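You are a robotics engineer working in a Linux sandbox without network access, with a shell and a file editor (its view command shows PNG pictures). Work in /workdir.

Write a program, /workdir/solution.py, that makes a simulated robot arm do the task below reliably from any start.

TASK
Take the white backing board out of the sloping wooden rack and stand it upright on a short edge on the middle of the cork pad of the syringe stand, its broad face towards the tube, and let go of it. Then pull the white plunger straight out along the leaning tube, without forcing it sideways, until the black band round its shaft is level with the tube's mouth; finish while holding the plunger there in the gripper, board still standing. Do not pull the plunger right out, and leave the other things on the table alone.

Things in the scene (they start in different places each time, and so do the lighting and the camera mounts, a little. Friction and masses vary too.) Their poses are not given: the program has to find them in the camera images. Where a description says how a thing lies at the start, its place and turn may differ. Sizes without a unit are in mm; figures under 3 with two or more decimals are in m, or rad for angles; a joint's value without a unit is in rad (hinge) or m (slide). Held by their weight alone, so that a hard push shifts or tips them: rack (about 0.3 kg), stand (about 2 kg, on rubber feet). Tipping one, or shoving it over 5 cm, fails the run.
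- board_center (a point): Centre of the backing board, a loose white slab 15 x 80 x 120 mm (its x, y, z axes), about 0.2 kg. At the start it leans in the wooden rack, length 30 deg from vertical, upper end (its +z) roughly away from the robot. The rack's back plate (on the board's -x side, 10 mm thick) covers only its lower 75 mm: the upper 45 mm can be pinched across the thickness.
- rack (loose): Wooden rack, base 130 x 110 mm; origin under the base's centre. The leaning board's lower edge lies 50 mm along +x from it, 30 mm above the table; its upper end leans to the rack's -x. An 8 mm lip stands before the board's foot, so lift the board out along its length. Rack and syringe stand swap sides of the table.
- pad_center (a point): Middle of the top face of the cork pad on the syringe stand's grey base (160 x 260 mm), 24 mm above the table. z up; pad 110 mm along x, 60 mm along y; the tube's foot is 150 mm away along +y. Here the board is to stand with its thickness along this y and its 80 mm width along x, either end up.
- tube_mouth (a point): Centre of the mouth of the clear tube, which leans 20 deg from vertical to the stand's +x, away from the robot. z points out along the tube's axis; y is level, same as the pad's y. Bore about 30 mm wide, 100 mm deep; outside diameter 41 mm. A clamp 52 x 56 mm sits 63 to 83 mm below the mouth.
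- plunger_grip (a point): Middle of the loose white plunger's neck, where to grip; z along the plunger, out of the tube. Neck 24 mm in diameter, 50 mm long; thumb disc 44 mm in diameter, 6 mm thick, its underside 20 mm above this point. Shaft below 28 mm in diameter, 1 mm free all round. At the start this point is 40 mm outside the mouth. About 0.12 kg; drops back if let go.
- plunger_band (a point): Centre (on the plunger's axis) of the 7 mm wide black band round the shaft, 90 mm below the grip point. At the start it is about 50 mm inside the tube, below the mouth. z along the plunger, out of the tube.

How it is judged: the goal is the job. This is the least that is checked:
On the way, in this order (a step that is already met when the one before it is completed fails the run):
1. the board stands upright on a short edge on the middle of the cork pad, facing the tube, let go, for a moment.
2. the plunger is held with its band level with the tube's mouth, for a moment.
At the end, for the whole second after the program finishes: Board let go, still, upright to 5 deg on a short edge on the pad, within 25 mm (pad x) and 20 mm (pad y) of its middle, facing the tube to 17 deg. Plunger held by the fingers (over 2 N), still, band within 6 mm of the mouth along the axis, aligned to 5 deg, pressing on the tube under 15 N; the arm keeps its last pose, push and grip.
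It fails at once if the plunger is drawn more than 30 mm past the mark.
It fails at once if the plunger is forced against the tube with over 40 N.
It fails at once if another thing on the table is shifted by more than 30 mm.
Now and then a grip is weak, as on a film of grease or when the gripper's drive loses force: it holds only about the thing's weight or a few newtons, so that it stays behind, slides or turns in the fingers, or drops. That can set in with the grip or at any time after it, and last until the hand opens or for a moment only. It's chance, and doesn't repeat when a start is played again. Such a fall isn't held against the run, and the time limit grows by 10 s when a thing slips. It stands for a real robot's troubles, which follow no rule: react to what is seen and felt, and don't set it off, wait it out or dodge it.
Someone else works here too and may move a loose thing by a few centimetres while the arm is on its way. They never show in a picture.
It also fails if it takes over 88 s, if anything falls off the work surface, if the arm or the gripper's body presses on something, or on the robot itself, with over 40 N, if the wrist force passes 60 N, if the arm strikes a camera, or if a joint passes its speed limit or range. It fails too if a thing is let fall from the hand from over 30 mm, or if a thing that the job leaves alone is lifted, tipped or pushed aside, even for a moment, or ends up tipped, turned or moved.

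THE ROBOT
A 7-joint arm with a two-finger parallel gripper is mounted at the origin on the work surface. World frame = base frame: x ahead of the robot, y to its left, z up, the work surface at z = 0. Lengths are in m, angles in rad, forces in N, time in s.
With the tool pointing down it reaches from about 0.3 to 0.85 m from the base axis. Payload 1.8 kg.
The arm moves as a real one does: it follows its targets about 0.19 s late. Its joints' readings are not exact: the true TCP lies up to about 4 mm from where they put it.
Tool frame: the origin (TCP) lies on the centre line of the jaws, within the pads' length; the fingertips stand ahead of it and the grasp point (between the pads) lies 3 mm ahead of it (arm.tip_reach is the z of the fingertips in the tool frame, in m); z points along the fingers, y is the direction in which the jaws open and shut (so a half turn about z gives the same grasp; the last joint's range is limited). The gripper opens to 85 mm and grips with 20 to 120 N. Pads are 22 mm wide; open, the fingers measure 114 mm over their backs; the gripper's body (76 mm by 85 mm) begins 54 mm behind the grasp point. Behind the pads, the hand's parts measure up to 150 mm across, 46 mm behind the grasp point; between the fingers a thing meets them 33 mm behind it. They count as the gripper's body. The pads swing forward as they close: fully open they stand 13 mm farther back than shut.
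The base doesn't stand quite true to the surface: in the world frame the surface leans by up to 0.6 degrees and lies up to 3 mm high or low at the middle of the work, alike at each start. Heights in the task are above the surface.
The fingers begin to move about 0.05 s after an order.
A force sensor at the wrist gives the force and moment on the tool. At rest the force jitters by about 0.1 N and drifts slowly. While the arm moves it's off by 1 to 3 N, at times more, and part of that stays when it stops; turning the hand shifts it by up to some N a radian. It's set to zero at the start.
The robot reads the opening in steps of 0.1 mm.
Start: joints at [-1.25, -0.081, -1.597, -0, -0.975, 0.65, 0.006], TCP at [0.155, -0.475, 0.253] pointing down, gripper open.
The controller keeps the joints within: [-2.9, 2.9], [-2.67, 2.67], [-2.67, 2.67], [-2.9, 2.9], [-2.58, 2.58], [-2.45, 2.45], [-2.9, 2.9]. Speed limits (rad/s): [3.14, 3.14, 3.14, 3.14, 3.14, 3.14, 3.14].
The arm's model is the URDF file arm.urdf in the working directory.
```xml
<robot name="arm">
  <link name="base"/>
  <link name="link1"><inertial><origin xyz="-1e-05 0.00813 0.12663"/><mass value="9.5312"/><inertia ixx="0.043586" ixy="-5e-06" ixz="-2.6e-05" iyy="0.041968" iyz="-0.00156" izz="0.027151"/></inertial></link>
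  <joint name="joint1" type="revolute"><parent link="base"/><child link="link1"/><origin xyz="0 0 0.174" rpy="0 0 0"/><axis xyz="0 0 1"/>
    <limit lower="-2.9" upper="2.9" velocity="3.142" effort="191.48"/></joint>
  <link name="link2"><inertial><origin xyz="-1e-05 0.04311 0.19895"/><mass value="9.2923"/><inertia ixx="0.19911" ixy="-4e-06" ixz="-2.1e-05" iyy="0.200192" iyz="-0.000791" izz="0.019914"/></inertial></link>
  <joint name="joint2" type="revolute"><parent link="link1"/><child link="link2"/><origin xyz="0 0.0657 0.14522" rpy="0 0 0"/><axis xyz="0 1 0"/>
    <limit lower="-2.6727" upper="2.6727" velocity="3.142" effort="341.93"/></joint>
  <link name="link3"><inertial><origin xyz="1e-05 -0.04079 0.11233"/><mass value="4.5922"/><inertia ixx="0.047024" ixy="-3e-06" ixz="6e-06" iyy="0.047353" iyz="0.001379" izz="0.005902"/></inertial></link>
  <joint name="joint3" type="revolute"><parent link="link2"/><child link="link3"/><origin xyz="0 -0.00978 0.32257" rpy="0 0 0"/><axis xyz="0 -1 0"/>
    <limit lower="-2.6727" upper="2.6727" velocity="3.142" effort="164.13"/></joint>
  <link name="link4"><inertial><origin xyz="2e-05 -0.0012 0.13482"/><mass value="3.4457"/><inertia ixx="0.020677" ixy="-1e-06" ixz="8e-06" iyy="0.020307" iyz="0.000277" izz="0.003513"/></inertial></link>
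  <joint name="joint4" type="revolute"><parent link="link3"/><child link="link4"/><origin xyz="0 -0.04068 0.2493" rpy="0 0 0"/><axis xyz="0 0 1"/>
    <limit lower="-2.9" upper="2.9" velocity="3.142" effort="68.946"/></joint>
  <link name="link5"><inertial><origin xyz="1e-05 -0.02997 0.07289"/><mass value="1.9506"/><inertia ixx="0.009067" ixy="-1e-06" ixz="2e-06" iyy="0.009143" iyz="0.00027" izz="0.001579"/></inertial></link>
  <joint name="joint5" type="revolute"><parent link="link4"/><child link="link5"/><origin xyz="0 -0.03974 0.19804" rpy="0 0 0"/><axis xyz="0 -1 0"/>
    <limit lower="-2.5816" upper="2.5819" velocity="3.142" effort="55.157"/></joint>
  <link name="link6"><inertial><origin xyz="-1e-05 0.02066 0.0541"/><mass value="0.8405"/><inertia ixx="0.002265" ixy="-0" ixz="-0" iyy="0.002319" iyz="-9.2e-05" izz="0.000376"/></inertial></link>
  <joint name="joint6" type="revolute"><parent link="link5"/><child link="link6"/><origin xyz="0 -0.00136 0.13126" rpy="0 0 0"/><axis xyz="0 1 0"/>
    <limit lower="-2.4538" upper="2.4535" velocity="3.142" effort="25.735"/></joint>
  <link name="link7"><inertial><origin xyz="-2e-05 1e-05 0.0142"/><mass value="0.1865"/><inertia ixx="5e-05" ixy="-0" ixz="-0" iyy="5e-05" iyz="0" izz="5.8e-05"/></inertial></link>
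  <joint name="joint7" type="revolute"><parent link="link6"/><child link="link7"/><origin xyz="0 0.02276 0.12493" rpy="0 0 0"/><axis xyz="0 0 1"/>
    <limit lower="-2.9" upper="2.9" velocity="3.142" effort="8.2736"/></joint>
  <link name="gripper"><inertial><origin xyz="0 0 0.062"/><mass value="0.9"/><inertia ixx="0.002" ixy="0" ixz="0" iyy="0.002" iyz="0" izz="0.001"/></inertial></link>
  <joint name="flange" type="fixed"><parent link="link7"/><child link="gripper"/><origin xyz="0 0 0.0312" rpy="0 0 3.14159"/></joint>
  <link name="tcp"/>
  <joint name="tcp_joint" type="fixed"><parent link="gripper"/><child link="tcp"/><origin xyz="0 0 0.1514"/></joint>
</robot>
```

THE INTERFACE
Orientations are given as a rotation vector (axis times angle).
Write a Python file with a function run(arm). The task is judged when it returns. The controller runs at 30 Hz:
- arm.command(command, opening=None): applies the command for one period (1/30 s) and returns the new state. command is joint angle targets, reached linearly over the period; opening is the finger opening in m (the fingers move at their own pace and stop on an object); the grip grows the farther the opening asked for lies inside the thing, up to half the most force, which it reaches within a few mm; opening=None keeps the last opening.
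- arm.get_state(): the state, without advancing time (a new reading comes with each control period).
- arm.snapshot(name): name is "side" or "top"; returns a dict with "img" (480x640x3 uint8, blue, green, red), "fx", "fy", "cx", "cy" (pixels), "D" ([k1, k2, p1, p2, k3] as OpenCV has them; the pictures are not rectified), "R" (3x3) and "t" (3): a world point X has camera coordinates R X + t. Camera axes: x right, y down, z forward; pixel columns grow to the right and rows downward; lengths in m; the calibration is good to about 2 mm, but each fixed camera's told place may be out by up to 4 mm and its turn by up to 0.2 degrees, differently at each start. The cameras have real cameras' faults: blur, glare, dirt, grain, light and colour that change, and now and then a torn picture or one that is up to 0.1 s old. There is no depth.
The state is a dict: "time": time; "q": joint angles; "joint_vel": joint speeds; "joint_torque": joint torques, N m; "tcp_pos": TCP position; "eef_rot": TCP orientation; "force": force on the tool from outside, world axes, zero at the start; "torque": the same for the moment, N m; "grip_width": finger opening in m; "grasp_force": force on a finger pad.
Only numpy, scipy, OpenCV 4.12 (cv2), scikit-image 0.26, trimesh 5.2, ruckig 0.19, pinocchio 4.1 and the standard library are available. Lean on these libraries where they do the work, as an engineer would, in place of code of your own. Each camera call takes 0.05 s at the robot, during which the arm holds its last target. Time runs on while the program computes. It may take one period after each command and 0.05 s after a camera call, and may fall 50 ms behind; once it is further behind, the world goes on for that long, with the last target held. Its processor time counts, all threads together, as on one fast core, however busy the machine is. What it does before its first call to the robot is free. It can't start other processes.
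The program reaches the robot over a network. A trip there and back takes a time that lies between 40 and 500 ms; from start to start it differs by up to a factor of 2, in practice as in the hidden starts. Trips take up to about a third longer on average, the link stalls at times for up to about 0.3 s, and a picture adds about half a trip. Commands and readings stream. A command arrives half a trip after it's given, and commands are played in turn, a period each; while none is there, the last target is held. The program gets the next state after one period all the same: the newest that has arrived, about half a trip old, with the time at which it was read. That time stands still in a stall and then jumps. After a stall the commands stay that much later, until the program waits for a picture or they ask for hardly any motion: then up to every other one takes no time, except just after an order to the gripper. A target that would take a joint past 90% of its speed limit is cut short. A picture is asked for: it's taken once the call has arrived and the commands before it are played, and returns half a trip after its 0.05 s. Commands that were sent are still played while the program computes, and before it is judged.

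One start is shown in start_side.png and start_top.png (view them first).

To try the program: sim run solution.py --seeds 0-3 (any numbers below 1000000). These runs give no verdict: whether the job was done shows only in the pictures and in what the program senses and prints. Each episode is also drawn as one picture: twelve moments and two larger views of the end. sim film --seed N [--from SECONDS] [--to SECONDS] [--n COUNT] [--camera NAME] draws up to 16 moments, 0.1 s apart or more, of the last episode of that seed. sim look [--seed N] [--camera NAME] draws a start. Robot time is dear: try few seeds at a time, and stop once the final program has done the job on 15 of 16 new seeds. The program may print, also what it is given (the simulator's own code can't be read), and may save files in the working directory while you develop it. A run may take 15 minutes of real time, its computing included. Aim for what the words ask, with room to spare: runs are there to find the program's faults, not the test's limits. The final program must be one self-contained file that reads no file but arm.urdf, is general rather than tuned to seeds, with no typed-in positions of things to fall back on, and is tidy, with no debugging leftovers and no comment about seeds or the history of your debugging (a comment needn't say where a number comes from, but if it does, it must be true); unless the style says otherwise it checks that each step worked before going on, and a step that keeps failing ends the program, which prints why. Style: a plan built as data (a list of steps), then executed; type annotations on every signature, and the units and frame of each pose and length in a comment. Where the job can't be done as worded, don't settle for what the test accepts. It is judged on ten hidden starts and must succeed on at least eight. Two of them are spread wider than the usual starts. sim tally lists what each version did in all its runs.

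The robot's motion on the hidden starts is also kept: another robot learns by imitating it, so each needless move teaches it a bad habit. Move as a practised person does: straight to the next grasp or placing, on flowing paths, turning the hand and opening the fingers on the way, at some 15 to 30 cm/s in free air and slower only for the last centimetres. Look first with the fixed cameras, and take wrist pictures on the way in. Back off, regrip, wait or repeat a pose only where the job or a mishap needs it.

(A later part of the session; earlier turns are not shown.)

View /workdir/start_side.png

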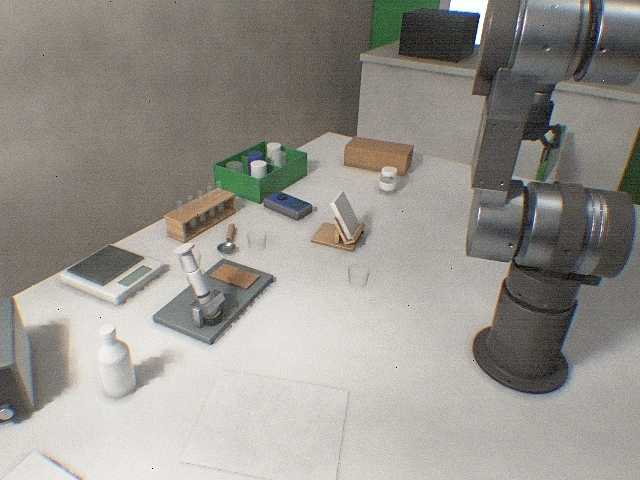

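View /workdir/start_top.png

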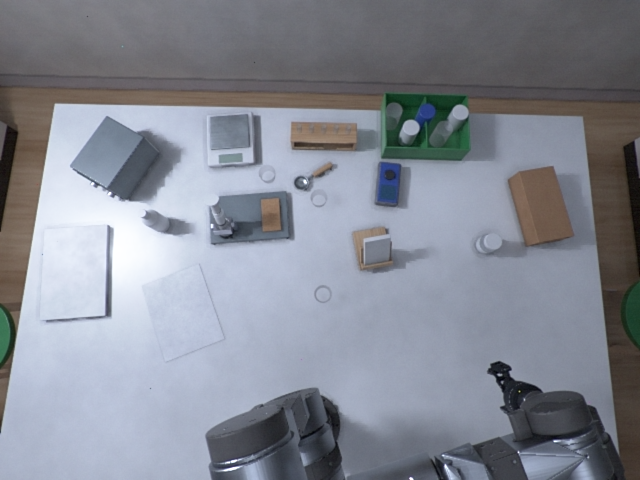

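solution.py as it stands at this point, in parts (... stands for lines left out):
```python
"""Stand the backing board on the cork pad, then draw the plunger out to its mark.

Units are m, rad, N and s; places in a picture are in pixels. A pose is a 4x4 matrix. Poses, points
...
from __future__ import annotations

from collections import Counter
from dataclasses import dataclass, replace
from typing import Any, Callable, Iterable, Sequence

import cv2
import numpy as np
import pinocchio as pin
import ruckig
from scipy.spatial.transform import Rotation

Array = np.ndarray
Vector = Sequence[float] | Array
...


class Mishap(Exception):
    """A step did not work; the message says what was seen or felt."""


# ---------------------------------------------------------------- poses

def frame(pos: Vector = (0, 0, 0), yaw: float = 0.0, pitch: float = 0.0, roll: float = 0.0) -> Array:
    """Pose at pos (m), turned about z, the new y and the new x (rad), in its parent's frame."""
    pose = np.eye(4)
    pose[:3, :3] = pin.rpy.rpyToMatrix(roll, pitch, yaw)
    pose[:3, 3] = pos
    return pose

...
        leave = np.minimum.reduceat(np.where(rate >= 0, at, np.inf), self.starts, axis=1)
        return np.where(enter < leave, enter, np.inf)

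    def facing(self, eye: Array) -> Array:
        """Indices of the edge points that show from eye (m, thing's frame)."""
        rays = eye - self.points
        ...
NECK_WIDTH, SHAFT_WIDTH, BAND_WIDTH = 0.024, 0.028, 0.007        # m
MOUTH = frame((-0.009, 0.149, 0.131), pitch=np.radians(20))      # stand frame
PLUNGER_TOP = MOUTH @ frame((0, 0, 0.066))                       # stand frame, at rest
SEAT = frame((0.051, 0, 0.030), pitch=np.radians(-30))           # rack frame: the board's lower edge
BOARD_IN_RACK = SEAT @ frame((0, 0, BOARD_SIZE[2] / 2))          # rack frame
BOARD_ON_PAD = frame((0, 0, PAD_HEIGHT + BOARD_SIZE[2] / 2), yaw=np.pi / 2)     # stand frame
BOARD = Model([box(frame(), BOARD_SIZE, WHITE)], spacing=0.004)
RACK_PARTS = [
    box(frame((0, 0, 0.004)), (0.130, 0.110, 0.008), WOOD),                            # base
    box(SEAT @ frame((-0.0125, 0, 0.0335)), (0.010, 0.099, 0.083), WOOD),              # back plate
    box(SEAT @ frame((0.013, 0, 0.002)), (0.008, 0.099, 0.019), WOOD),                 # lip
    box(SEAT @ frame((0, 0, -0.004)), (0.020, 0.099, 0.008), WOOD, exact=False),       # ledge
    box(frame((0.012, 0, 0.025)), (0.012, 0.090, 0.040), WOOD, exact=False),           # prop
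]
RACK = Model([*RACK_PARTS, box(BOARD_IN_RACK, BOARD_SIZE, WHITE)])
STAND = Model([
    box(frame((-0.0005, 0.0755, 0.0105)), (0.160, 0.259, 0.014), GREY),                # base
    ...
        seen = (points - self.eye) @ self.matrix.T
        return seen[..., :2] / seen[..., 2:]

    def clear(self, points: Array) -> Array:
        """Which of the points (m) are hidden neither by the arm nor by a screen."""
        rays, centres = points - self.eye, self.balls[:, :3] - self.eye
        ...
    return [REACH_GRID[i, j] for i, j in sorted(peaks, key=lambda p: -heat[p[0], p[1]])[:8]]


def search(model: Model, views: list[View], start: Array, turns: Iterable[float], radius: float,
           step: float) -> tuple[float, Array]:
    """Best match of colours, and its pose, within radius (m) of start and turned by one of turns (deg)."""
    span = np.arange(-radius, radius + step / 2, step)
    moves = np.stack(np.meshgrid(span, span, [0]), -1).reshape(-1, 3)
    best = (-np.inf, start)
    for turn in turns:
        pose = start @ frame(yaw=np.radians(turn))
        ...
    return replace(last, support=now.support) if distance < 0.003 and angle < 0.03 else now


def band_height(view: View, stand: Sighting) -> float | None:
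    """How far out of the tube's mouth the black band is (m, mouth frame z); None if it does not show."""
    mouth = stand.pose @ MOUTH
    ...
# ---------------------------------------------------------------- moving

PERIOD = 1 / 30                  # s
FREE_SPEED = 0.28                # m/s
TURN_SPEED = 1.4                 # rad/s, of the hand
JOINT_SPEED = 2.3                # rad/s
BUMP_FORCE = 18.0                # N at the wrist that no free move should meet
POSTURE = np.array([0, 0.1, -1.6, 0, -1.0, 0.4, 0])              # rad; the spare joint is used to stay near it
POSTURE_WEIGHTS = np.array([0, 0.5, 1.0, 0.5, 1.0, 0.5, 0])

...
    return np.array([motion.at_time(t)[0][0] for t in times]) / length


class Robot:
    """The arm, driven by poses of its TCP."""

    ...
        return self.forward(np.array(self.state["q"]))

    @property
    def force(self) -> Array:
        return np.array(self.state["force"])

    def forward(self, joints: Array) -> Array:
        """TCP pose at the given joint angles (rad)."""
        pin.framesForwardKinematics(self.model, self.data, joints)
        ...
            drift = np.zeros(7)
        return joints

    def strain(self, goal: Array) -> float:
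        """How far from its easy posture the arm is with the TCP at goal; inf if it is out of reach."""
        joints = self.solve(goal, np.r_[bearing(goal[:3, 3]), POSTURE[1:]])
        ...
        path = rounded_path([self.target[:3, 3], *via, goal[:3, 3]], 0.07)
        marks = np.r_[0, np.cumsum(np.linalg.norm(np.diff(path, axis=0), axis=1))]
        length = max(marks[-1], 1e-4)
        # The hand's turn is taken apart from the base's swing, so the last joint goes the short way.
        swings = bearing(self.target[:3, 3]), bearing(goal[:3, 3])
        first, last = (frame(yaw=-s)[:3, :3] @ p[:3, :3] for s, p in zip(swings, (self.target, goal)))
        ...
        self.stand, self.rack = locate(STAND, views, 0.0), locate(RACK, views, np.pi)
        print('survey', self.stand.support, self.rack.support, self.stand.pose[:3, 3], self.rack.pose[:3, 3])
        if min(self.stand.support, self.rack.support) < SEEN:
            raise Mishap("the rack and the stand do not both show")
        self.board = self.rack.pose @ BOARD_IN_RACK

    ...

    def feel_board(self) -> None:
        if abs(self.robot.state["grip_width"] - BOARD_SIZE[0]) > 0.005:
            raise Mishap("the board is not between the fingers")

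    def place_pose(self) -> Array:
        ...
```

```bash
cd /workdir; python - <<'E'
s=open('dev/head.py').read()
def rep(a,b):
    global s
    assert s.count(a)==1,(s.count(a),a); s=s.replace(a,b)
rep('''or felt."""
''','''or felt."""


class BoardAstray(Mishap):
    """The board is neither in the hand nor where it should be."""


class PlungerLoose(Mishap):
    """The hand has no sound grip on the plunger."""
''')
rep("from dataclasses import dataclass, replace\n","from dataclasses import dataclass, replace\nfrom itertools import product\n")
rep("from scipy.spatial.transform import Rotation\n","")
rep("SEAT = frame((0.051, 0, 0.030)","SEAT = frame((0.052, 0, 0.0305)")
rep("frame((-0.0125, 0, 0.0335)), (0.010","frame((-0.0125, 0, 0.0335)), (0.010")
rep("frame((0.013, 0, 0.002))","frame((0.012, 0, 0.002))")
rep("RACK = Model(","EMPTY_RACK = Model(RACK_PARTS)\nRACK = Model(")
rep('''    def facing(self''','''    def clearance(self, points: Array) -> Array:
        """Lower bound of each point's distance from the thing (m, thing's frame); negative inside."""
        outside = points @ self.planes[:, :3].T - self.planes[:, 3]
        return np.maximum.reduceat(outside, self.starts, axis=1).min(1)

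    def facing(self''')
rep('''    def clear(self, points''','''    def scan(self, image: Array, points: Array, moves: Array) -> Array:
        """The image's values at the points (m), one row for each of the moves (m) applied to them."""
        seen = np.float32((points - self.eye) @ self.matrix.T) + np.float32(moves @ self.matrix.T)[:, None]
        return sample(image, cv2.merge([seen[..., 0] / seen[..., 2], seen[..., 1] / seen[..., 2]]))

    def clear(self, points''')
rep('''            seen = ((points - view.eye) @ view.matrix.T).astype(np.float32) \\
                + (moves @ view.matrix.T).astype(np.float32)[:, None]
            cues = sample(view.cues, cv2.merge([seen[..., 0] / seen[..., 2], seen[..., 1] / seen[..., 2]]))
''','''            cues = view.scan(view.cues, points, moves)
''')
rep('''    span = np.arange(-radius, radius + step / 2, step)
    moves = np.stack(np.meshgrid(span, span, [0]), -1).reshape(-1, 3)
    best''','''    moves = level_moves(radius, step)
    best''')
rep('''def search(model''','''def level_moves(radius: float, step: float) -> Array:
    """A square grid of moves (m) in x and y."""
    span = np.arange(-radius, radius + step / 2, step)
    return np.stack(np.meshgrid(span, span, [0]), -1).reshape(-1, 3)


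def search(model''')
rep('''def band_height(''','''def likeliest(model: Model, views: list[View], poses: Sequence[Array], spread: Vector, shifts: dict[str, Array],
              margin: float) -> Sighting:
    """Fit from each of the poses. The first is the expected one: another must beat its support by margin."""
    expected, *others = (fit(model, views, pose, spread, shifts, (3, 2, 2, 1.5)) for pose in poses)
    other = best_of(others)
    return other if other.support > expected.support + margin else expected


def new_edges(view: View, earlier: View) -> Array:
    """Picture (0 to 1) of the edges that the earlier view lacks, without those of the arm."""
    def edges(of: View) -> Array:
        smooth = cv2.GaussianBlur(of.colour, (0, 0), 1.0)
        slope = np.sqrt((cv2.Sobel(smooth, -1, 1, 0) ** 2 + cv2.Sobel(smooth, -1, 0, 1) ** 2).sum(2))
        return slope**2 / (slope**2 + (3 * np.median(slope)) ** 2 + 0.5)

    now = edges(view)
    fresh = now * (1 - 0.7 * cv2.dilate(edges(earlier), np.ones((3, 3))))
    for ball in view.balls:
        pixel, rim = view.project(np.array([ball[:3], ball[:3] + ball[3] * inverse(view.matrix)[:, 0]
                                            / np.linalg.norm(inverse(view.matrix)[:, 0])]))
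        cv2.circle(fresh, pixel.astype(int), int(np.linalg.norm(rim - pixel)), 0, -1)
    return fresh


def fallen_board(views: list[View], earlier: list[View], near: Array, shifts: dict[str, Array]) -> Sighting:
    """Find the board within 0.2 m of the point `near` (m): flat, propped on something, or on an edge."""
    fresh = [new_edges(view, before) for view, before in zip(views, earlier)]
    flat = frame(pitch=-np.pi / 2)
    rests = [(flat, 0, 180), (flat, PAD_HEIGHT - 0.003, 180), (frame(roll=np.pi / 2), 0, 180), (frame(), 0, 180)]
    rests += [(frame(pitch=tilt) @ flat, 0, 360) for tilt in (0.22, 0.5, 0.85)]
    rests += [(frame(roll=tilt) @ flat, 0, 360) for tilt in (0.3, 0.7)]
    moves, guesses = level_moves(0.2, 0.007), []
    for rest, height, circle in rests:
        lift = (0, 0, height + np.abs(rest[2, :3]) @ BOARD_SIZE / 2)
        found = []
        for yaw in np.radians(range(0, circle, 10)):
            pose = on_table(near, yaw) @ shifted(rest, lift)
            shown = [apply(pose, BOARD.points[BOARD.facing(apply(inverse(pose), v.eye))[::4]]) for v in views]
            score = sum(v.scan(image, points, moves).mean(1) for v, image, points in zip(views, fresh, shown))
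            found.append((score.max(), shifted(pose, moves[score.argmax()])))
        guesses += [pose for _, pose in sorted(found, key=lambda f: -f[0])[:3]]
    loose = (0.01, 0.01, 0.01, 0.2, 0.2, 0.2)
    best = best_of(fit(BOARD, views, pose, loose, shifts, (5, 4, 4, 3, 2, 1.5)) for pose in guesses)
    return fit(BOARD, views, best.pose, loose, shifts, (2, 2, 1.5))


def band_height(''')
# motion
rep('''BUMP_FORCE = 18.0                # N at the wrist that no free move should meet
''','')
a=s.index('    def strain(');b=s.index('    def tick(')
s=s[:a]+'''    def easy_joints(self, goal: Array) -> Array:
        """Joint angles (rad) near the easy posture that put the TCP at goal, if it is in reach."""
        joints = np.r_[bearing(goal[:3, 3]), POSTURE[1:]]
        turn = pin.log3(self.forward(joints)[:3, :3].T @ goal[:3, :3])
        joints[6] = turn[2]
        return self.solve(goal, joints)

    def strain(self, goal: Array) -> float:
        """How far from its easy posture the arm is with the TCP at goal; large if that is out of reach."""
        joints = self.easy_joints(goal)
        missed = max(gap(goal, self.forward(joints))) > 1e-3
        return float(np.sum((POSTURE_WEIGHTS * (joints - POSTURE)) ** 2) + 0.2 * joints[6] ** 2 + 100 * missed)

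'''+s[b:]
a=s.index("        # The hand's turn is taken");b=s.index('    def look(')
s=s[:a]+'''        angle = gap(self.target, goal)[1]
        # The hand turns as it would if the joints went straight to the goal, so that none winds up.
        swing = (self.solve(goal, self.joints) if angle < 0.4 else self.easy_joints(goal)) - self.joints
        begin, end = np.array(straight) / max(length, sum(straight) / 0.7)
        turning = 1 - begin - end
        speed = min(speed, TURN_SPEED * turning * length / (angle + 1e-6))
        poses = []
        for share in pace(length, speed):
            u = np.clip((share - begin) / turning, 0, 1)
            pose = self.forward(self.joints + u * u * (3 - 2 * u) * swing)
            pose[:3, 3] = [np.interp(share * length, marks, axis) for axis in path.T]
            poses.append(pose)
        return poses

    def follow(self, poses: list[Array], limit: float = 25.0, watch: Callable[[], None] | None = None) -> None:
        """Run through TCP poses; stops short at a wrist force over limit (N), or if `watch` raises."""
        for pose in poses:
            self.tick(pose)
            if np.linalg.norm(self.force) > limit:
                self.tick(self.pose)
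                raise Mishap("the hand ran into something")
            if watch:
                watch()

    def balls(self) -> Array:
        """Rows of x, y, z, radius (m) that cover the arm and the hand."""
        hand = hand_balls(self.pose, self.width)
        shoulder, elbow, wrist, cuff = (self.data.oMi[i].translation for i in (2, 3, 5, 6))
        limbs = ((np.zeros(3), shoulder, 0.11), (shoulder, elbow, 0.10), (elbow, wrist, 0.08), (wrist, cuff, 0.10))
        return np.vstack([hand, *(np.linspace([*a, radius], [*b, radius], 8) for a, b, radius in limbs)])

'''+s[b:]
rep('''class Robot:''','''def hand_balls(tool: Array, width: float) -> Array:
    """Rows of x, y, z, radius (m) that cover the hand, with the TCP at tool and the pads width (m) apart."""
    tip = 0.012 - 0.013 * (width / WIDE_OPEN) ** 2
    limbs = [((0, 0, -0.31, 0.05), (0, 0, -0.09, 0.046))]         # tool frame
    for side in (-1, 1):
        joint = (0, side * (width / 2 + 0.016), tip - 0.035, 0.018)
        limbs += [((0, side * 0.04, -0.065, 0.025), joint), (joint, (0, side * (width / 2 + 0.005), tip, 0.012))]
    balls = np.vstack([np.linspace(a, b, 8) for a, b in limbs])
    return np.c_[apply(tool, balls[:, :3]), balls[:, 3]]


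class Robot:''')
rep("FREE_SPEED = 0.28","WIDE_OPEN = 0.085                # m between the pads\nFREE_SPEED = 0.28")
rep('''    def forward(self''','''    @property
    def width(self) -> float:
        """Gap between the pads (m), as last read."""
        return float(self.state["grip_width"])

    @property
    def squeeze(self) -> float:
        """Force on a pad (N), as last read."""
        return float(self.state["grasp_force"])

    def forward(self''')
rep('''    def force(self) -> Array:
''','''    def force(self) -> Array:
        """Force on the hand (N), as last read."""
''')
open('dev/head.py','w').write(s)
E
cat > dev/job.py <<'E'
SEEN = 0.45                      # support from which a thing counts as found
FIRM = 20.0                      # N on a pad, at least, in a sound grip
OPEN = 0.056                     # m between the pads when they come to a thing or leave it
STANDOFF = 0.06                  # m short of a grasp, along the fingers, where the last look is taken
HOVER = 0.045                    # m between the board and the pad for the last look before setting it down
TOUCH = 4.5                      # N that tell that the board is on the pad
NECK_GRIP = frame((0, 0, 0.033))     # mouth frame: where the pads cross the plunger's axis
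SLANT = np.radians(65)               # between the fingers and the plunger, to keep the thumb disc out of the hand
HALF_TURN = frame(yaw=np.pi)


@dataclass(frozen=True, eq=False)
class Hold:
    """A way to hold the board. Its +z end is the one that will be on top."""
    tool: Array                  # TCP pose, board frame
    width: float                 # m between the pads
    cost: float                  # reluctance to use it


HOLDS = [Hold(tool @ turn, width, cost) for turn in (frame(), HALF_TURN) for tool, width, cost in (
    (frame((0, 0, 0.047), np.pi / 2, 0, np.pi), BOARD_SIZE[0], 0.0),                  # the end, along the length
    (frame((0, 0.026, 0.046), np.pi / 2, np.pi / 4, np.pi), BOARD_SIZE[0], 4.0),      # either corner, aslant
    (frame((0, -0.026, 0.046), np.pi / 2, -np.pi / 4, np.pi), BOARD_SIZE[0], 4.0),
    (frame((0.011, 0, 0.005), 0, np.pi / 4, np.pi), BOARD_SIZE[1], 8.0),              # lying flat: across the width
)]
# The board looks the same after each of these turns (board frame).
BOARD_FLIPS = [frame(), HALF_TURN, frame(roll=np.pi), frame(pitch=np.pi)]


class Job:
    """What is known of the scene, and the steps that change it. A step that fails raises a Mishap."""

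    first_views: list[View]
    rack: Sighting
    stand: Sighting
    board: Array                 # the board's pose while it is out of the hand
    hold: Hold                   # how the board is held, or is about to be
    neck: Array                  # TCP pose for gripping the plunger at rest, stand frame

    def __init__(self, robot: Robot) -> None:
        self.robot = robot
        self.placed = False                      # the board stands on the pad
        self.blocked: list[Array] = []           # TCP poses at which the board could not be taken
        self.drawn = 0.0                         # m the hand has gone along the tube since it gripped
        self.calm = np.zeros(3)                  # N read at the wrist just before it gripped the plunger

    # -- looking

    def survey(self) -> None:
        self.first_views = views = self.robot.look("side", "top")
        self.stand, self.rack = locate(STAND, views, 0.0), locate(RACK, views, np.pi)
        print('#survey', self.stand.support, self.rack.support, self.stand.pose[:3, 3], self.rack.pose[:3, 3])
        if min(self.stand.support, self.rack.support) < SEEN:
            raise Mishap("the rack and the stand do not both show")
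        self.board = self.rack.pose @ BOARD_IN_RACK

    def look_again(self, model: Model, last: Sighting, board: Array | None) -> tuple[Sighting, list[View]]:
        """Where a thing is now, in case it was pushed. The board may hide part of it from the given pose."""
        for cameras in (("side",), ("side", "top")):
            views = self.robot.look(*cameras)
            for view in views:
                view.screens = [] if board is None else [(BOARD, board)]
            now = relocate(model, views, last)
            print('#again %.2f' % now.support, np.round(gap(now.pose, last.pose), 4), self.robot.state['time'])
            if now.support > 0.7 or now.support > SEEN and now.pose is last.pose:
                break
        return now, views

    def look_at_stand(self, board: Array) -> list[View]:
        """Update the stand's pose; the board, at the given pose, may hide part of it."""
        now, views = self.look_again(STAND, self.stand, board)
        if now.support < SEEN:
            raise Mishap("the stand does not show near where it was")
        self.stand = now
        return views

    def board_in_rack(self, views: list[View], spread: Vector) -> Sighting:
        """Look for the board along the rack's ledge; spread (m, rad, board frame) as for fit."""
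        for view in views:
            view.screens = [(EMPTY_RACK, self.rack.pose)]
        poses = [self.rack.pose @ BOARD_IN_RACK @ frame((0, y, 0)) for y in (0, -0.012, 0.012, -0.028, 0.028)]
        return likeliest(BOARD, views, poses, spread, self.rack.shifts, 0.15)

    def board_stands(self, views: list[View]) -> bool:
        """Whether the board is seen upright, facing the tube, near the middle of the pad."""
        for view in views:
            view.screens = [(STAND, self.stand.pose)]
        ideal = self.stand.pose @ BOARD_ON_PAD
        poses = [ideal @ frame((x, y, 0)) for x, y in product((0, -0.007, 0.007), (0, -0.01, 0.01))]
        seen = likeliest(BOARD, views, poses, (0.01, 0.01, 0.001, 0, 0, 0.1), self.stand.shifts, 0.0)
        across, along, _ = np.abs(apply(inverse(ideal), seen.pose[:3, 3]))
        print('#stands %.2f' % seen.support, apply(inverse(ideal), seen.pose[:3, 3]).round(4), round(gap(ideal, seen.pose)[1], 3))
        self.placed = seen.support > SEEN and across < 0.015 and along < 0.02 and gap(ideal, seen.pose)[1] < 0.22
        if self.placed:
            self.board = seen.pose
        return self.placed

    def check_board_stands(self, views: list[View]) -> None:
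        if not self.board_stands(views) and not self.board_stands(self.robot.look("side", "top")):
            raise BoardAstray("the board is not seen standing on the middle of the pad")

    # -- ways

    def over_plunger(self, start: Array, goal: Array, hang: float) -> list[Array]:
        """Points (m) from start to goal (m) by which whatever hangs `hang` (m) below the TCP clears the plunger."""
        top = (self.stand.pose @ PLUNGER_TOP)[:3, 3]
        way = goal - start
        length = np.linalg.norm(way[:2]) + 1e-6
        nearest = (top - start)[:2] @ way[:2] / length**2
        if np.linalg.norm((start + np.clip(nearest, 0, 1) * way - top)[:2]) > 0.125:
            return [start, goal]
        crest = [start + np.clip(nearest + s / length, 0, 1) * way for s in (-0.11, 0.11)]
        crest = [np.r_[p[:2], max(p[2], top[2] + hang + 0.04)] for p in crest]
        first, last = ([end] if np.linalg.norm((end - p)[:2]) > 0.05 else [] for end, p in zip((start, goal), crest))
        return [*first, *crest, *last]

    def close_in(self, grasp: Array) -> None:
        """Go the last centimetres to the TCP pose grasp, lining up first if the thing has been moved."""
        robot = self.robot
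        aside = np.linalg.norm(apply(inverse(grasp), robot.target[:3, 3])[:2])
        via = [apply(grasp, np.array([0, 0, -STANDOFF]))] if aside > 0.005 else []
        robot.follow(robot.route(grasp, via, 0.12), limit=12.0)

    # -- the board

    def place_for(self, tool: Array) -> Array:
        """TCP pose that stands the board on the pad, given the TCP's pose in the board frame."""
        options = [self.stand.pose @ BOARD_ON_PAD @ turn @ tool for turn in (frame(), HALF_TURN)]
        return min(options, key=lambda pose: self.robot.strain(pose) + self.crowding(pose, OPEN))

    def crowding(self, tool: Array, width: float) -> float:
        """A cost that grows as the hand, at the TCP pose tool and width (m) open, nears the stand or rack."""
        balls = hand_balls(tool, width)
        room = min((model.clearance(apply(inverse(seen.pose), balls[:, :3])) - balls[:, 3]).min()
                   for model, seen in ((STAND, self.stand), (EMPTY_RACK, self.rack)))
        return 2000 * max(0.0, -room)

    def choose_hold(self) -> None:
        """Pick the hold, and the end of the board to go on top, that is easiest to take and to set down."""
        options = []
        for flip, hold in product(BOARD_FLIPS, HOLDS):
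            board = self.board @ flip
            grasp, across = board @ hold.tool, hold.width > OPEN
            if grasp[2, 2] < -0.5 and (board[2, 0] > 0.75 if across else abs(board[2, 0]) < 0.8):
                cost = hold.cost + self.crowding(grasp, WIDE_OPEN if across else OPEN) \
                    + self.robot.strain(grasp @ frame((0, 0, -STANDOFF))) + self.robot.strain(self.place_for(hold.tool)) \
                    + 5 * sum(max(gap(grasp, tried)) < 0.2 for tried in self.blocked)
                options.append((cost, board, hold))
        if not options or min(option[0] for option in options) > 60:
            raise BoardAstray("the board lies where the hand cannot take it")
        _, self.board, self.hold = min(options, key=lambda option: option[0])
        print('#hold', HOLDS.index(self.hold), round(_, 1), len(options))

    def straddle(self) -> list[Array]:
        """TCP poses that bring the pads down on both sides of the lying board, which only just fits between.

        The hand comes tilted, lowers one pad beside the board, nudges it square, then lowers the other.
        """
        grasp = self.board @ self.hold.tool
        pivot = frame((-0.004, WIDE_OPEN / 2, 0))                # board frame: the first pad's tip
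        tilted = pivot @ frame(yaw=0.23) @ inverse(pivot) @ self.hold.tool
        return [*(self.board @ shifted(tilted, move) for move in ((0.06, 0.007, 0), (0, 0.007, 0), (0, -0.008, 0))),
                shifted(grasp, -0.006 * self.board[:3, 1])]

    def reach_board(self) -> None:
        robot = self.robot
        self.choose_hold()
        if self.hold.width > OPEN:
            before, robot.opening = self.straddle()[0], WIDE_OPEN
        else:
            before, robot.opening = self.board @ self.hold.tool @ frame((0, 0, -STANDOFF)), OPEN
        far = gap(robot.target, before)[0] > 0.08
        via = self.over_plunger(robot.target[:3, 3], before[:3, 3] + [0, 0, 0.05], 0.02) if far else []
        robot.follow(robot.route(before, via, straight=(0, 0.02)))

    def check_rack(self) -> None:
        self.rack, views = self.look_again(RACK, self.rack, None)
        if self.rack.support < SEEN:
            raise BoardAstray("the board and its rack do not show where they were")
        seen = self.board_in_rack(views, (0, 0.003, 0, 0, 0, 0))
        print('#inrack %.2f' % seen.support, (inverse(self.rack.pose @ BOARD_IN_RACK) @ seen.pose)[:3, 3].round(4))
        self.board = min((seen.pose @ flip for flip in BOARD_FLIPS), key=lambda pose: gap(pose, self.board)[1])

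    def feel_board(self) -> None:
        if abs(self.robot.width - self.hold.width) > 0.004:
            raise BoardAstray("the board is not between the fingers")

    def grip_board(self) -> None:
        robot, grasp = self.robot, self.board @ self.hold.tool
        try:
            if self.hold.width > OPEN:
                for pose in self.straddle()[1:]:
                    robot.follow(robot.route(pose, speed=0.05), limit=15.0)
            else:
                self.close_in(grasp)
        except Mishap as mishap:
            self.blocked.append(grasp)
            raise BoardAstray(str(mishap)) from mishap
        robot.wait(lambda: robot.arrived(0.008 if self.hold.width < OPEN else 0.002), 1.0)
        robot.opening = self.hold.width - 0.015
        if not robot.wait(lambda: robot.squeeze > FIRM and abs(robot.width - self.hold.width) < 0.003, 1.5):
            raise BoardAstray("the fingers got no firm grip on the board")

    def carry_board(self) -> None:
        robot = self.robot
        start, above = robot.target[:3, 3], shifted(self.place_for(self.hold.tool), (0, 0, HOVER))
        # Out of the rack along the board's length until it is past the lip, then upwards.
        out = [start + 0.045 * self.board[:3, 2]] if self.board[2, 2] > 0.7 else []
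        way = self.over_plunger((out or [start])[0] + [0, 0, 0.085], above[:3, 3] + [0, 0, 0.05], 0.11)
        robot.follow(robot.route(above, [*out, *way], straight=(0.08, 0.02)), watch=self.feel_board)

    def check_pad(self) -> None:
        """See where the pad is now, and whether the board has slid or turned in the fingers."""
        robot = self.robot
        views = self.look_at_stand(robot.pose @ inverse(self.hold.tool))
        self.feel_board()
        for view in views:
            view.screens = [(STAND, self.stand.pose)]
        board = robot.pose @ inverse(self.hold.tool)
        jaws = np.abs(self.hold.tool[:3, 1])                     # board frame
        pivot = frame(self.hold.tool[:3, 3])
        poses = [board @ twisted(pivot, np.r_[0, 0, 0, angle * jaws]) @ frame((0, 0, -slide)) @ inverse(pivot)
                 for slide, angle in product((0, 0.012, 0.024), (0, -0.17, 0.17, -0.35, 0.35, -0.52, 0.52))]
        spread = np.r_[0.002, 0.002, 0.004, 0.1 * jaws]
        seen = fit(BOARD, views, board, spread, self.stand.shifts)
        if seen.support < 0.7:
            seen = likeliest(BOARD, views, poses, spread, self.stand.shifts, 0.12)
        slide, angle = (board - seen.pose)[2, 3], gap(board, seen.pose)[1]
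        print('#inhand %.2f' % seen.support, round(slide, 4), round(angle, 3))
        if seen.support > SEEN and (slide > 0.006 or angle > 0.06):
            print(f"the board has slid {slide * 1000:.0f} mm and turned {np.degrees(angle):.0f} deg in the fingers")
            self.hold = replace(self.hold, tool=inverse(seen.pose) @ robot.pose)

    def set_board_down(self) -> None:
        robot = self.robot
        place = self.place_for(self.hold.tool)
        height = max(robot.target[2, 3] - place[2, 3], 0.025)
        distance, angle = gap(robot.target, shifted(place, (0, 0, height)))
        if distance > 0.001 or angle > 0.005:
            robot.follow(robot.route(shifted(place, (0, 0, height)), speed=0.15), watch=self.feel_board)
        calm, speed = robot.force, 0.0
        # A weak grip gives way before the touch is felt, so the lowest height ends the descent too.
        while (robot.force - calm)[2] < TOUCH and height > -0.014:
            self.feel_board()
            speed = min(speed + 0.4 * PERIOD, 0.07, 0.014 + 2.0 * max(0.0, height - 0.008))
            height -= speed * PERIOD
            robot.tick(shifted(place, (0, 0, height)))
        print('#touch', round(height, 4), round(robot.pose[2, 3] - place[2, 3], 4), robot.state['time'])
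        robot.tick(shifted(place, (0, 0, robot.pose[2, 3] - place[2, 3])))
        robot.opening = OPEN if self.hold.width < OPEN else WIDE_OPEN
        if not robot.wait(lambda: robot.width > self.hold.width + 0.004, 2.0):
            raise Mishap("the fingers did not open")
        self.board, self.placed = self.stand.pose @ BOARD_ON_PAD, True

    def find_board(self) -> None:
        """Let go of whatever is held, get out of the way and see where the board has got to."""
        robot = self.robot
        if self.drawn:
            self.let_plunger_down()
        near = self.board[:3, 3] if self.placed or robot.width > OPEN else robot.pose[:3, 3]
        robot.opening = max(OPEN, min(robot.width + 0.01, WIDE_OPEN))
        if robot.target[2, 3] < 0.17 or self.placed:
            robot.wait(lambda: robot.width > robot.opening - 0.005, 1.0)
            robot.follow(robot.route(shifted(robot.target, -STANDOFF * robot.target[:3, 2]), speed=0.15), limit=35.0)
        if self.board_at_rack_or_pad(robot.look("side")):
            return
        swing = bearing(near) - 0.8
        aside = frame(yaw=swing) @ frame((0.45, 0, 0.32), roll=np.pi)
        if gap(robot.target, aside)[0] > 0.1:
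            robot.follow(robot.route(aside, [np.r_[robot.target[:2, 3], max(robot.target[2, 3], 0.3)]], straight=(0.05, 0)))
            robot.wait(robot.arrived, 1.0)
        views = robot.look("side", "top")
        if self.board_at_rack_or_pad(views):
            return
        for view in views:
            view.screens = [(STAND, self.stand.pose), (EMPTY_RACK, self.rack.pose)]
        seen = fallen_board(views, self.first_views, near, self.stand.shifts)
        print('#fallen %.2f' % seen.support, seen.pose[:3].round(3).tolist(), near.round(3))
        if seen.support < SEEN:
            raise Mishap("the board cannot be found")
        self.board = seen.pose

    def board_at_rack_or_pad(self, views: list[View]) -> bool:
        """Update the rack's and the stand's poses; whether the board is seen in place at one of them."""
        rack, stand = relocate(EMPTY_RACK, views, self.rack), relocate(STAND, views, self.stand)
        self.rack, self.stand = (now if now.support > SEEN else last
                                 for now, last in ((rack, self.rack), (stand, self.stand)))
        seen = self.board_in_rack(views, (0.001, 0.005, 0.001, 0.03, 0.03, 0.03))
        print('#rack? %.2f' % seen.support, rack.support, stand.support)
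        if seen.support > 0.55:
            self.board, self.placed = seen.pose, False
            return True
        return self.board_stands(views)

    # -- the plunger

    def reach_plunger(self) -> None:
        robot = self.robot

        def effort(neck: Array) -> float:
            """The plunger is round, so the hand comes from the side that suits the arm and spares its base."""
            pose = self.stand.pose @ neck
            wrist = apply(pose, np.array([0, 0, -0.38]))
            return robot.strain(pose) + 400 * max(0.0, 0.28 - float(np.linalg.norm(wrist[:2]))) ** 2

        self.neck = min((MOUTH @ NECK_GRIP @ frame(yaw=yaw, pitch=-SLANT, roll=np.pi) @ frame((0, 0, -0.008))
                         for yaw in np.radians(range(-20, 81, 10))), key=effort)
        before = self.stand.pose @ self.neck @ frame((0, 0, -STANDOFF - 0.005))
        start = robot.target[:3, 3]
        if start[2] < before[2, 3] - 0.03:
            via = [np.r_[start[:2], before[2, 3] + 0.015]]       # up past the board's top first
        else:
            via = [apply(before, np.array([0, 0, -0.05]))] if gap(robot.target, before)[0] > 0.08 else []
        robot.follow(robot.route(before, via, straight=(via[0][2] - start[2] - 0.04 if via and via[0][2] - start[2] > .04 else 0, 0)))

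    def check_stand(self) -> None:
        self.check_board_stands(self.look_at_stand(self.board))

    @property
    def axis(self) -> Array:
        """Unit vector out along the tube."""
        return (self.stand.pose @ MOUTH)[:3, 2]

    def side_force(self) -> Array:
        """Force (N) on the hand across the tube."""
        push = self.robot.force - self.calm
        return push - (push @ self.axis) * self.axis

    def glide(self, out: float = 0.0) -> None:
        """Spend a period going `out` (m) along the tube, giving way to any force across it."""
        push = self.side_force()
        size = np.linalg.norm(push) + 1e-9
        give = push / size * np.clip(size - 1.5, 0, 12) * 0.0005 * PERIOD
        self.robot.tick(shifted(self.robot.target, out * self.axis + give))
        self.drawn += out

    def holds_plunger(self) -> bool:
        return self.robot.squeeze > FIRM and NECK_WIDTH - 0.004 < self.robot.width < NECK_WIDTH + 0.002

    def slide_plunger(self, out: float, patience: float) -> None:
        """Move the plunger `out` (m) along the tube; gives up if the grip is slack for `patience` (s)."""
        slack = 0.0
        for share in np.diff(np.r_[0, pace(abs(out), 0.05), np.ones(10)]):
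            self.glide(share * out)
            slack = 0.0 if self.holds_plunger() else slack + PERIOD
            if slack > patience:
                raise PlungerLoose("the grip on the plunger has gone slack")
            if np.linalg.norm(self.robot.force - self.calm) > 25 and out > 0:
                raise PlungerLoose("the plunger is binding in the tube")

    def grip_plunger(self) -> None:
        robot = self.robot
        robot.opening = OPEN
        try:
            self.close_in(self.stand.pose @ self.neck)
        except Mishap as mishap:
            robot.follow(robot.route(robot.target @ frame((0, 0, -STANDOFF)), speed=0.12), limit=50.0)
            self.look_at_stand(self.board)
            raise mishap
        robot.opening = 0.040
        robot.wait(robot.arrived, 1.0)
        self.calm, self.drawn = robot.force, 0.0
        for opening in np.arange(0.040, -0.02, -0.03 * PERIOD):
            robot.opening = max(float(opening), 0.010)
            self.glide()
            if self.holds_plunger():
                robot.opening = 0.010
                print('#neck', robot.width, self.side_force().round(1), robot.state['time'])
                return
        if robot.width > NECK_WIDTH + 0.002:                     # on the thumb disc, or else on the shaft
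            self.neck = shifted(self.neck, (-0.006 if robot.width > 0.032 else 0.006) * MOUTH[:3, 2])
        raise PlungerLoose(f"no firm grip on the neck: {robot.squeeze:.0f} N at {robot.width * 1000:.0f} mm")

    def draw_plunger(self) -> None:
        self.slide_plunger(STROKE - self.drawn, 0.4)

    def check_mark(self) -> None:
        """See that the band is level with the mouth, making up for a small slip, and that all is at ease."""
        robot = self.robot
        for _ in range(3):
            for _ in range(90):
                if np.linalg.norm(self.side_force()) < 5.0:
                    break
                self.glide()
            else:
                raise PlungerLoose("the plunger keeps pressing on the tube")
            views = robot.look("side")
            self.check_board_stands(views)
            band = band_height(views[0], self.stand)
            robot.tick()
            print('#band', band, self.side_force().round(1), robot.state['time'])
            if band is None:
                raise Mishap("the band does not show")
            if not robot.wait(self.holds_plunger, 0.3):
                raise PlungerLoose("the grip on the plunger has gone slack")
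            if abs(band) < 0.003:
                return
            if abs(self.drawn - band - STROKE) > 0.015:
                break
            print(f"the band is {band * 1000:+.0f} mm from the mouth; correcting")
            self.slide_plunger(-band, 0.4)
        raise PlungerLoose("the plunger slips in the fingers")

    def let_plunger_down(self) -> None:
        """Return the plunger to its seat, so that it does not drop, and open the fingers."""
        robot = self.robot
        band = band_height(robot.look("side")[0], self.stand) if self.drawn else None
        down = self.drawn if band is None else min(self.drawn, band + STROKE)
        if down > 0.002:
            self.slide_plunger(-down, np.inf)
        robot.opening, self.drawn = OPEN, 0.0
        if not robot.wait(lambda: robot.width > OPEN - 0.01, 2.0):
            raise Mishap("the fingers did not open")


# ---------------------------------------------------------------- the plan

@dataclass(frozen=True)
class Step:
    name: str
    action: Callable[[Job], None]
    needless: Callable[[Job], bool] = lambda job: False


def board_placed(job: Job) -> bool:
    return job.placed


REACH_BOARD = Step("reach for the board", Job.reach_board, board_placed)
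MOVE_BOARD = [
    Step("grip the board", Job.grip_board, board_placed),
    Step("carry the board to the pad", Job.carry_board, board_placed),
    Step("check the pad and the board in the hand", Job.check_pad, board_placed),
    Step("set the board down", Job.set_board_down, board_placed),
    Step("reach for the plunger", Job.reach_plunger),
    Step("check the stand and the standing board", Job.check_stand),
]
PULL_PLUNGER = [
    Step("grip the plunger", Job.grip_plunger),
    Step("draw the plunger", Job.draw_plunger),
    Step("check the band at the mouth", Job.check_mark),
]
PLAN = [Step("find the rack and the stand", Job.survey), REACH_BOARD, Step("check the rack", Job.check_rack),
        *MOVE_BOARD, *PULL_PLUNGER]
# What takes the place of the rest of the plan after a mishap. After any other kind the step is tried again.
REMEDIES: dict[type[Mishap], list[Step]] = {
    BoardAstray: [Step("find the board", Job.find_board), REACH_BOARD, *MOVE_BOARD, *PULL_PLUNGER],
    PlungerLoose: [Step("let the plunger down", Job.let_plunger_down), *PULL_PLUNGER],
}
MAX_FAILURES = 4                 # of any one step


def run(arm: Any) -> None:
    job, failures, todo = Job(Robot(arm)), Counter(), list(PLAN)
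    while todo:
        step = todo.pop(0)
        if step.needless(job):
            continue
        try:
            step.action(job)
        except Mishap as mishap:
            failures[step.name] += 1
            print(f"could not {step.name}: {mishap}")
            if failures[step.name] == MAX_FAILURES:
                print(f"giving up: that step has failed {MAX_FAILURES} times")
                return
            todo = list(REMEDIES.get(type(mishap), [step, *todo]))
    print("done: the board stands on the pad and the plunger is held at its mark")
E
cat dev/head.py dev/job.py > solution.py
cat > dev/kin.py <<'E'
"""kinematic dry run over a wide spread of layouts, no simulator"""
import sys,io,contextlib; sys.path.insert(0,'.')
import solution as S
from solution import *
np.set_printoptions(suppress=True,linewidth=200,precision=2)
class A:
    def __init__(s): s.q=np.array([-1.25,-0.081,-1.597,0,-0.975,0.65,0.006]);s.w=.085;s.log=[];s.obj=.015;s.f=0
    def get_state(s): return dict(q=s.q,grip_width=s.w,grasp_force=s.f,force=np.zeros(3),time=len(s.log)/30)
    def command(s,q,o=None):
        s.q=np.array(q);s.log.append(s.q)
        if o is not None: s.w=max(o,s.obj);s.f=60*(o<s.obj-.002)
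        return s.get_state()
rng=np.random.default_rng(0);res=[]
for i in range(int(sys.argv[1])):
    sg=rng.choice([-1,1])
    while True:
        rk=np.array([rng.uniform(.38,.72),sg*rng.uniform(.09,.38)]);st=np.array([rng.uniform(.38,.70),-sg*rng.uniform(.09,.36)])
        if np.hypot(*rk)<.75 and abs(rk[1]-st[1])>.27:break
    a=A();r=Robot(a);j=Job(r);yr,ys=rng.uniform(-1,1),rng.uniform(-.45,.45)
    j.rack=Sighting(on_table(rk,np.pi+yr),{},1);j.stand=Sighting(on_table(st,ys)@frame((0,-.075,0)),{},1);j.board=j.rack.pose@BOARD_IN_RACK
    marks=[]
    try:
        with contextlib.redirect_stdout(io.StringIO()):
            for f in (j.reach_board,j.grip_board,j.carry_board,j.set_board_down,j.reach_plunger,j.grip_plunger,j.draw_plunger):
                if f==j.grip_plunger:a.obj=.024
                f();marks.append(len(a.log))
    except Mishap as m: print(i,f.__name__,m,rk,np.hypot(*rk),yr,st,ys);continue
    Q=np.array(a.log);v=np.abs(np.diff(Q,axis=0)).max(0)*30
    T=[r.forward(q) for q in Q]
    cl=lambda m,s,p,rad=0:(m.clearance(apply(inverse(s),p))-rad).min()
    hb=[hand_balls(t,.056) for t in T]
    c1=min(cl(STAND,j.stand.pose,b[:,:3],b[:,3]) for b in hb[:marks[4]])
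    B=[apply(t@inverse(j.hold.tool),BOARD.points) for t in T[marks[1]:marks[2]]]
    c2=min(cl(STAND,j.stand.pose,b) for b in B);c3=min(cl(EMPTY_RACK,j.rack.pose,b) for b in B)
    c4=min(cl(BOARD,j.board,b[:,:3],b[:,3]) for b in hb[marks[3]+14:])
    wr=min(np.linalg.norm(apply(t,np.array([0,0,-.307]))[:2]) for t in T)
    res.append([*v,Q[:,2].min(),Q[:,2].max(),np.abs(Q[:,3]).max(),np.abs(Q[:,6]).max(),wr,c1*1e3,c2*1e3,c3*1e3,c4*1e3,len(Q)/30,j.hold.cost,np.hypot(*rk)])
res=np.array(res);print('v1..7 | q3min q3max q4 q7 wrist_r | hand-stand board-stand board-rack hand-board | T hold r')
for p in (0,5,50,95,100):print(p,np.percentile(res,p,axis=0))
print('corner holds at r',np.sort(res[res[:,-2]>0,-1]))
E
OMP_NUM_THREADS=1 python dev/kin.py 200
```

```text
114 reach_board the arm cannot reach [ 0.74 -0.18  0.2 ] [ 0.71 -0.2 ] 0.7383602156200186 0.43320984143095265 [0.41 0.27] -0.11498307822448295
v1..7 | q3min q3max q4 q7 wrist_r | hand-stand board-stand board-rack hand-board | T hold r
0 [ 0.47  0.42  0.61  0.23  0.22  0.47  0.4  -2.39 -1.57  0.07  0.41  0.27  0.33 16.33 -0.   12.15 12.37  0.    0.4 ]
5 [ 0.52  0.57  0.72  0.29  0.26  0.52  0.58 -2.32 -1.31  0.14  0.63  0.31  0.92 26.07 -0.   13.09 12.77  0.    0.45]
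50 [ 0.81  1.44  1.84  0.89  0.39  1.94  1.49 -2.03 -0.8   0.43  1.38  0.39 26.55 42.4   0.   13.32 14.73  0.    0.59]
95 [ 1.72  2.04  2.29  1.73  1.38  2.27  2.29 -1.79 -0.16  0.89  1.94  0.48 34.22 45.    0.   13.48 16.17  0.4   0.73]
100 [ 1.87  2.19  2.3   2.03  2.03  2.3   2.3  -1.72 -0.07  0.99  2.03  0.5  34.68 45.    0.   14.95 17.17  4.    0.75]
corner holds at r [0.71 0.72 0.72 0.73 0.73 0.73 0.74 0.74 0.74 0.75]
```

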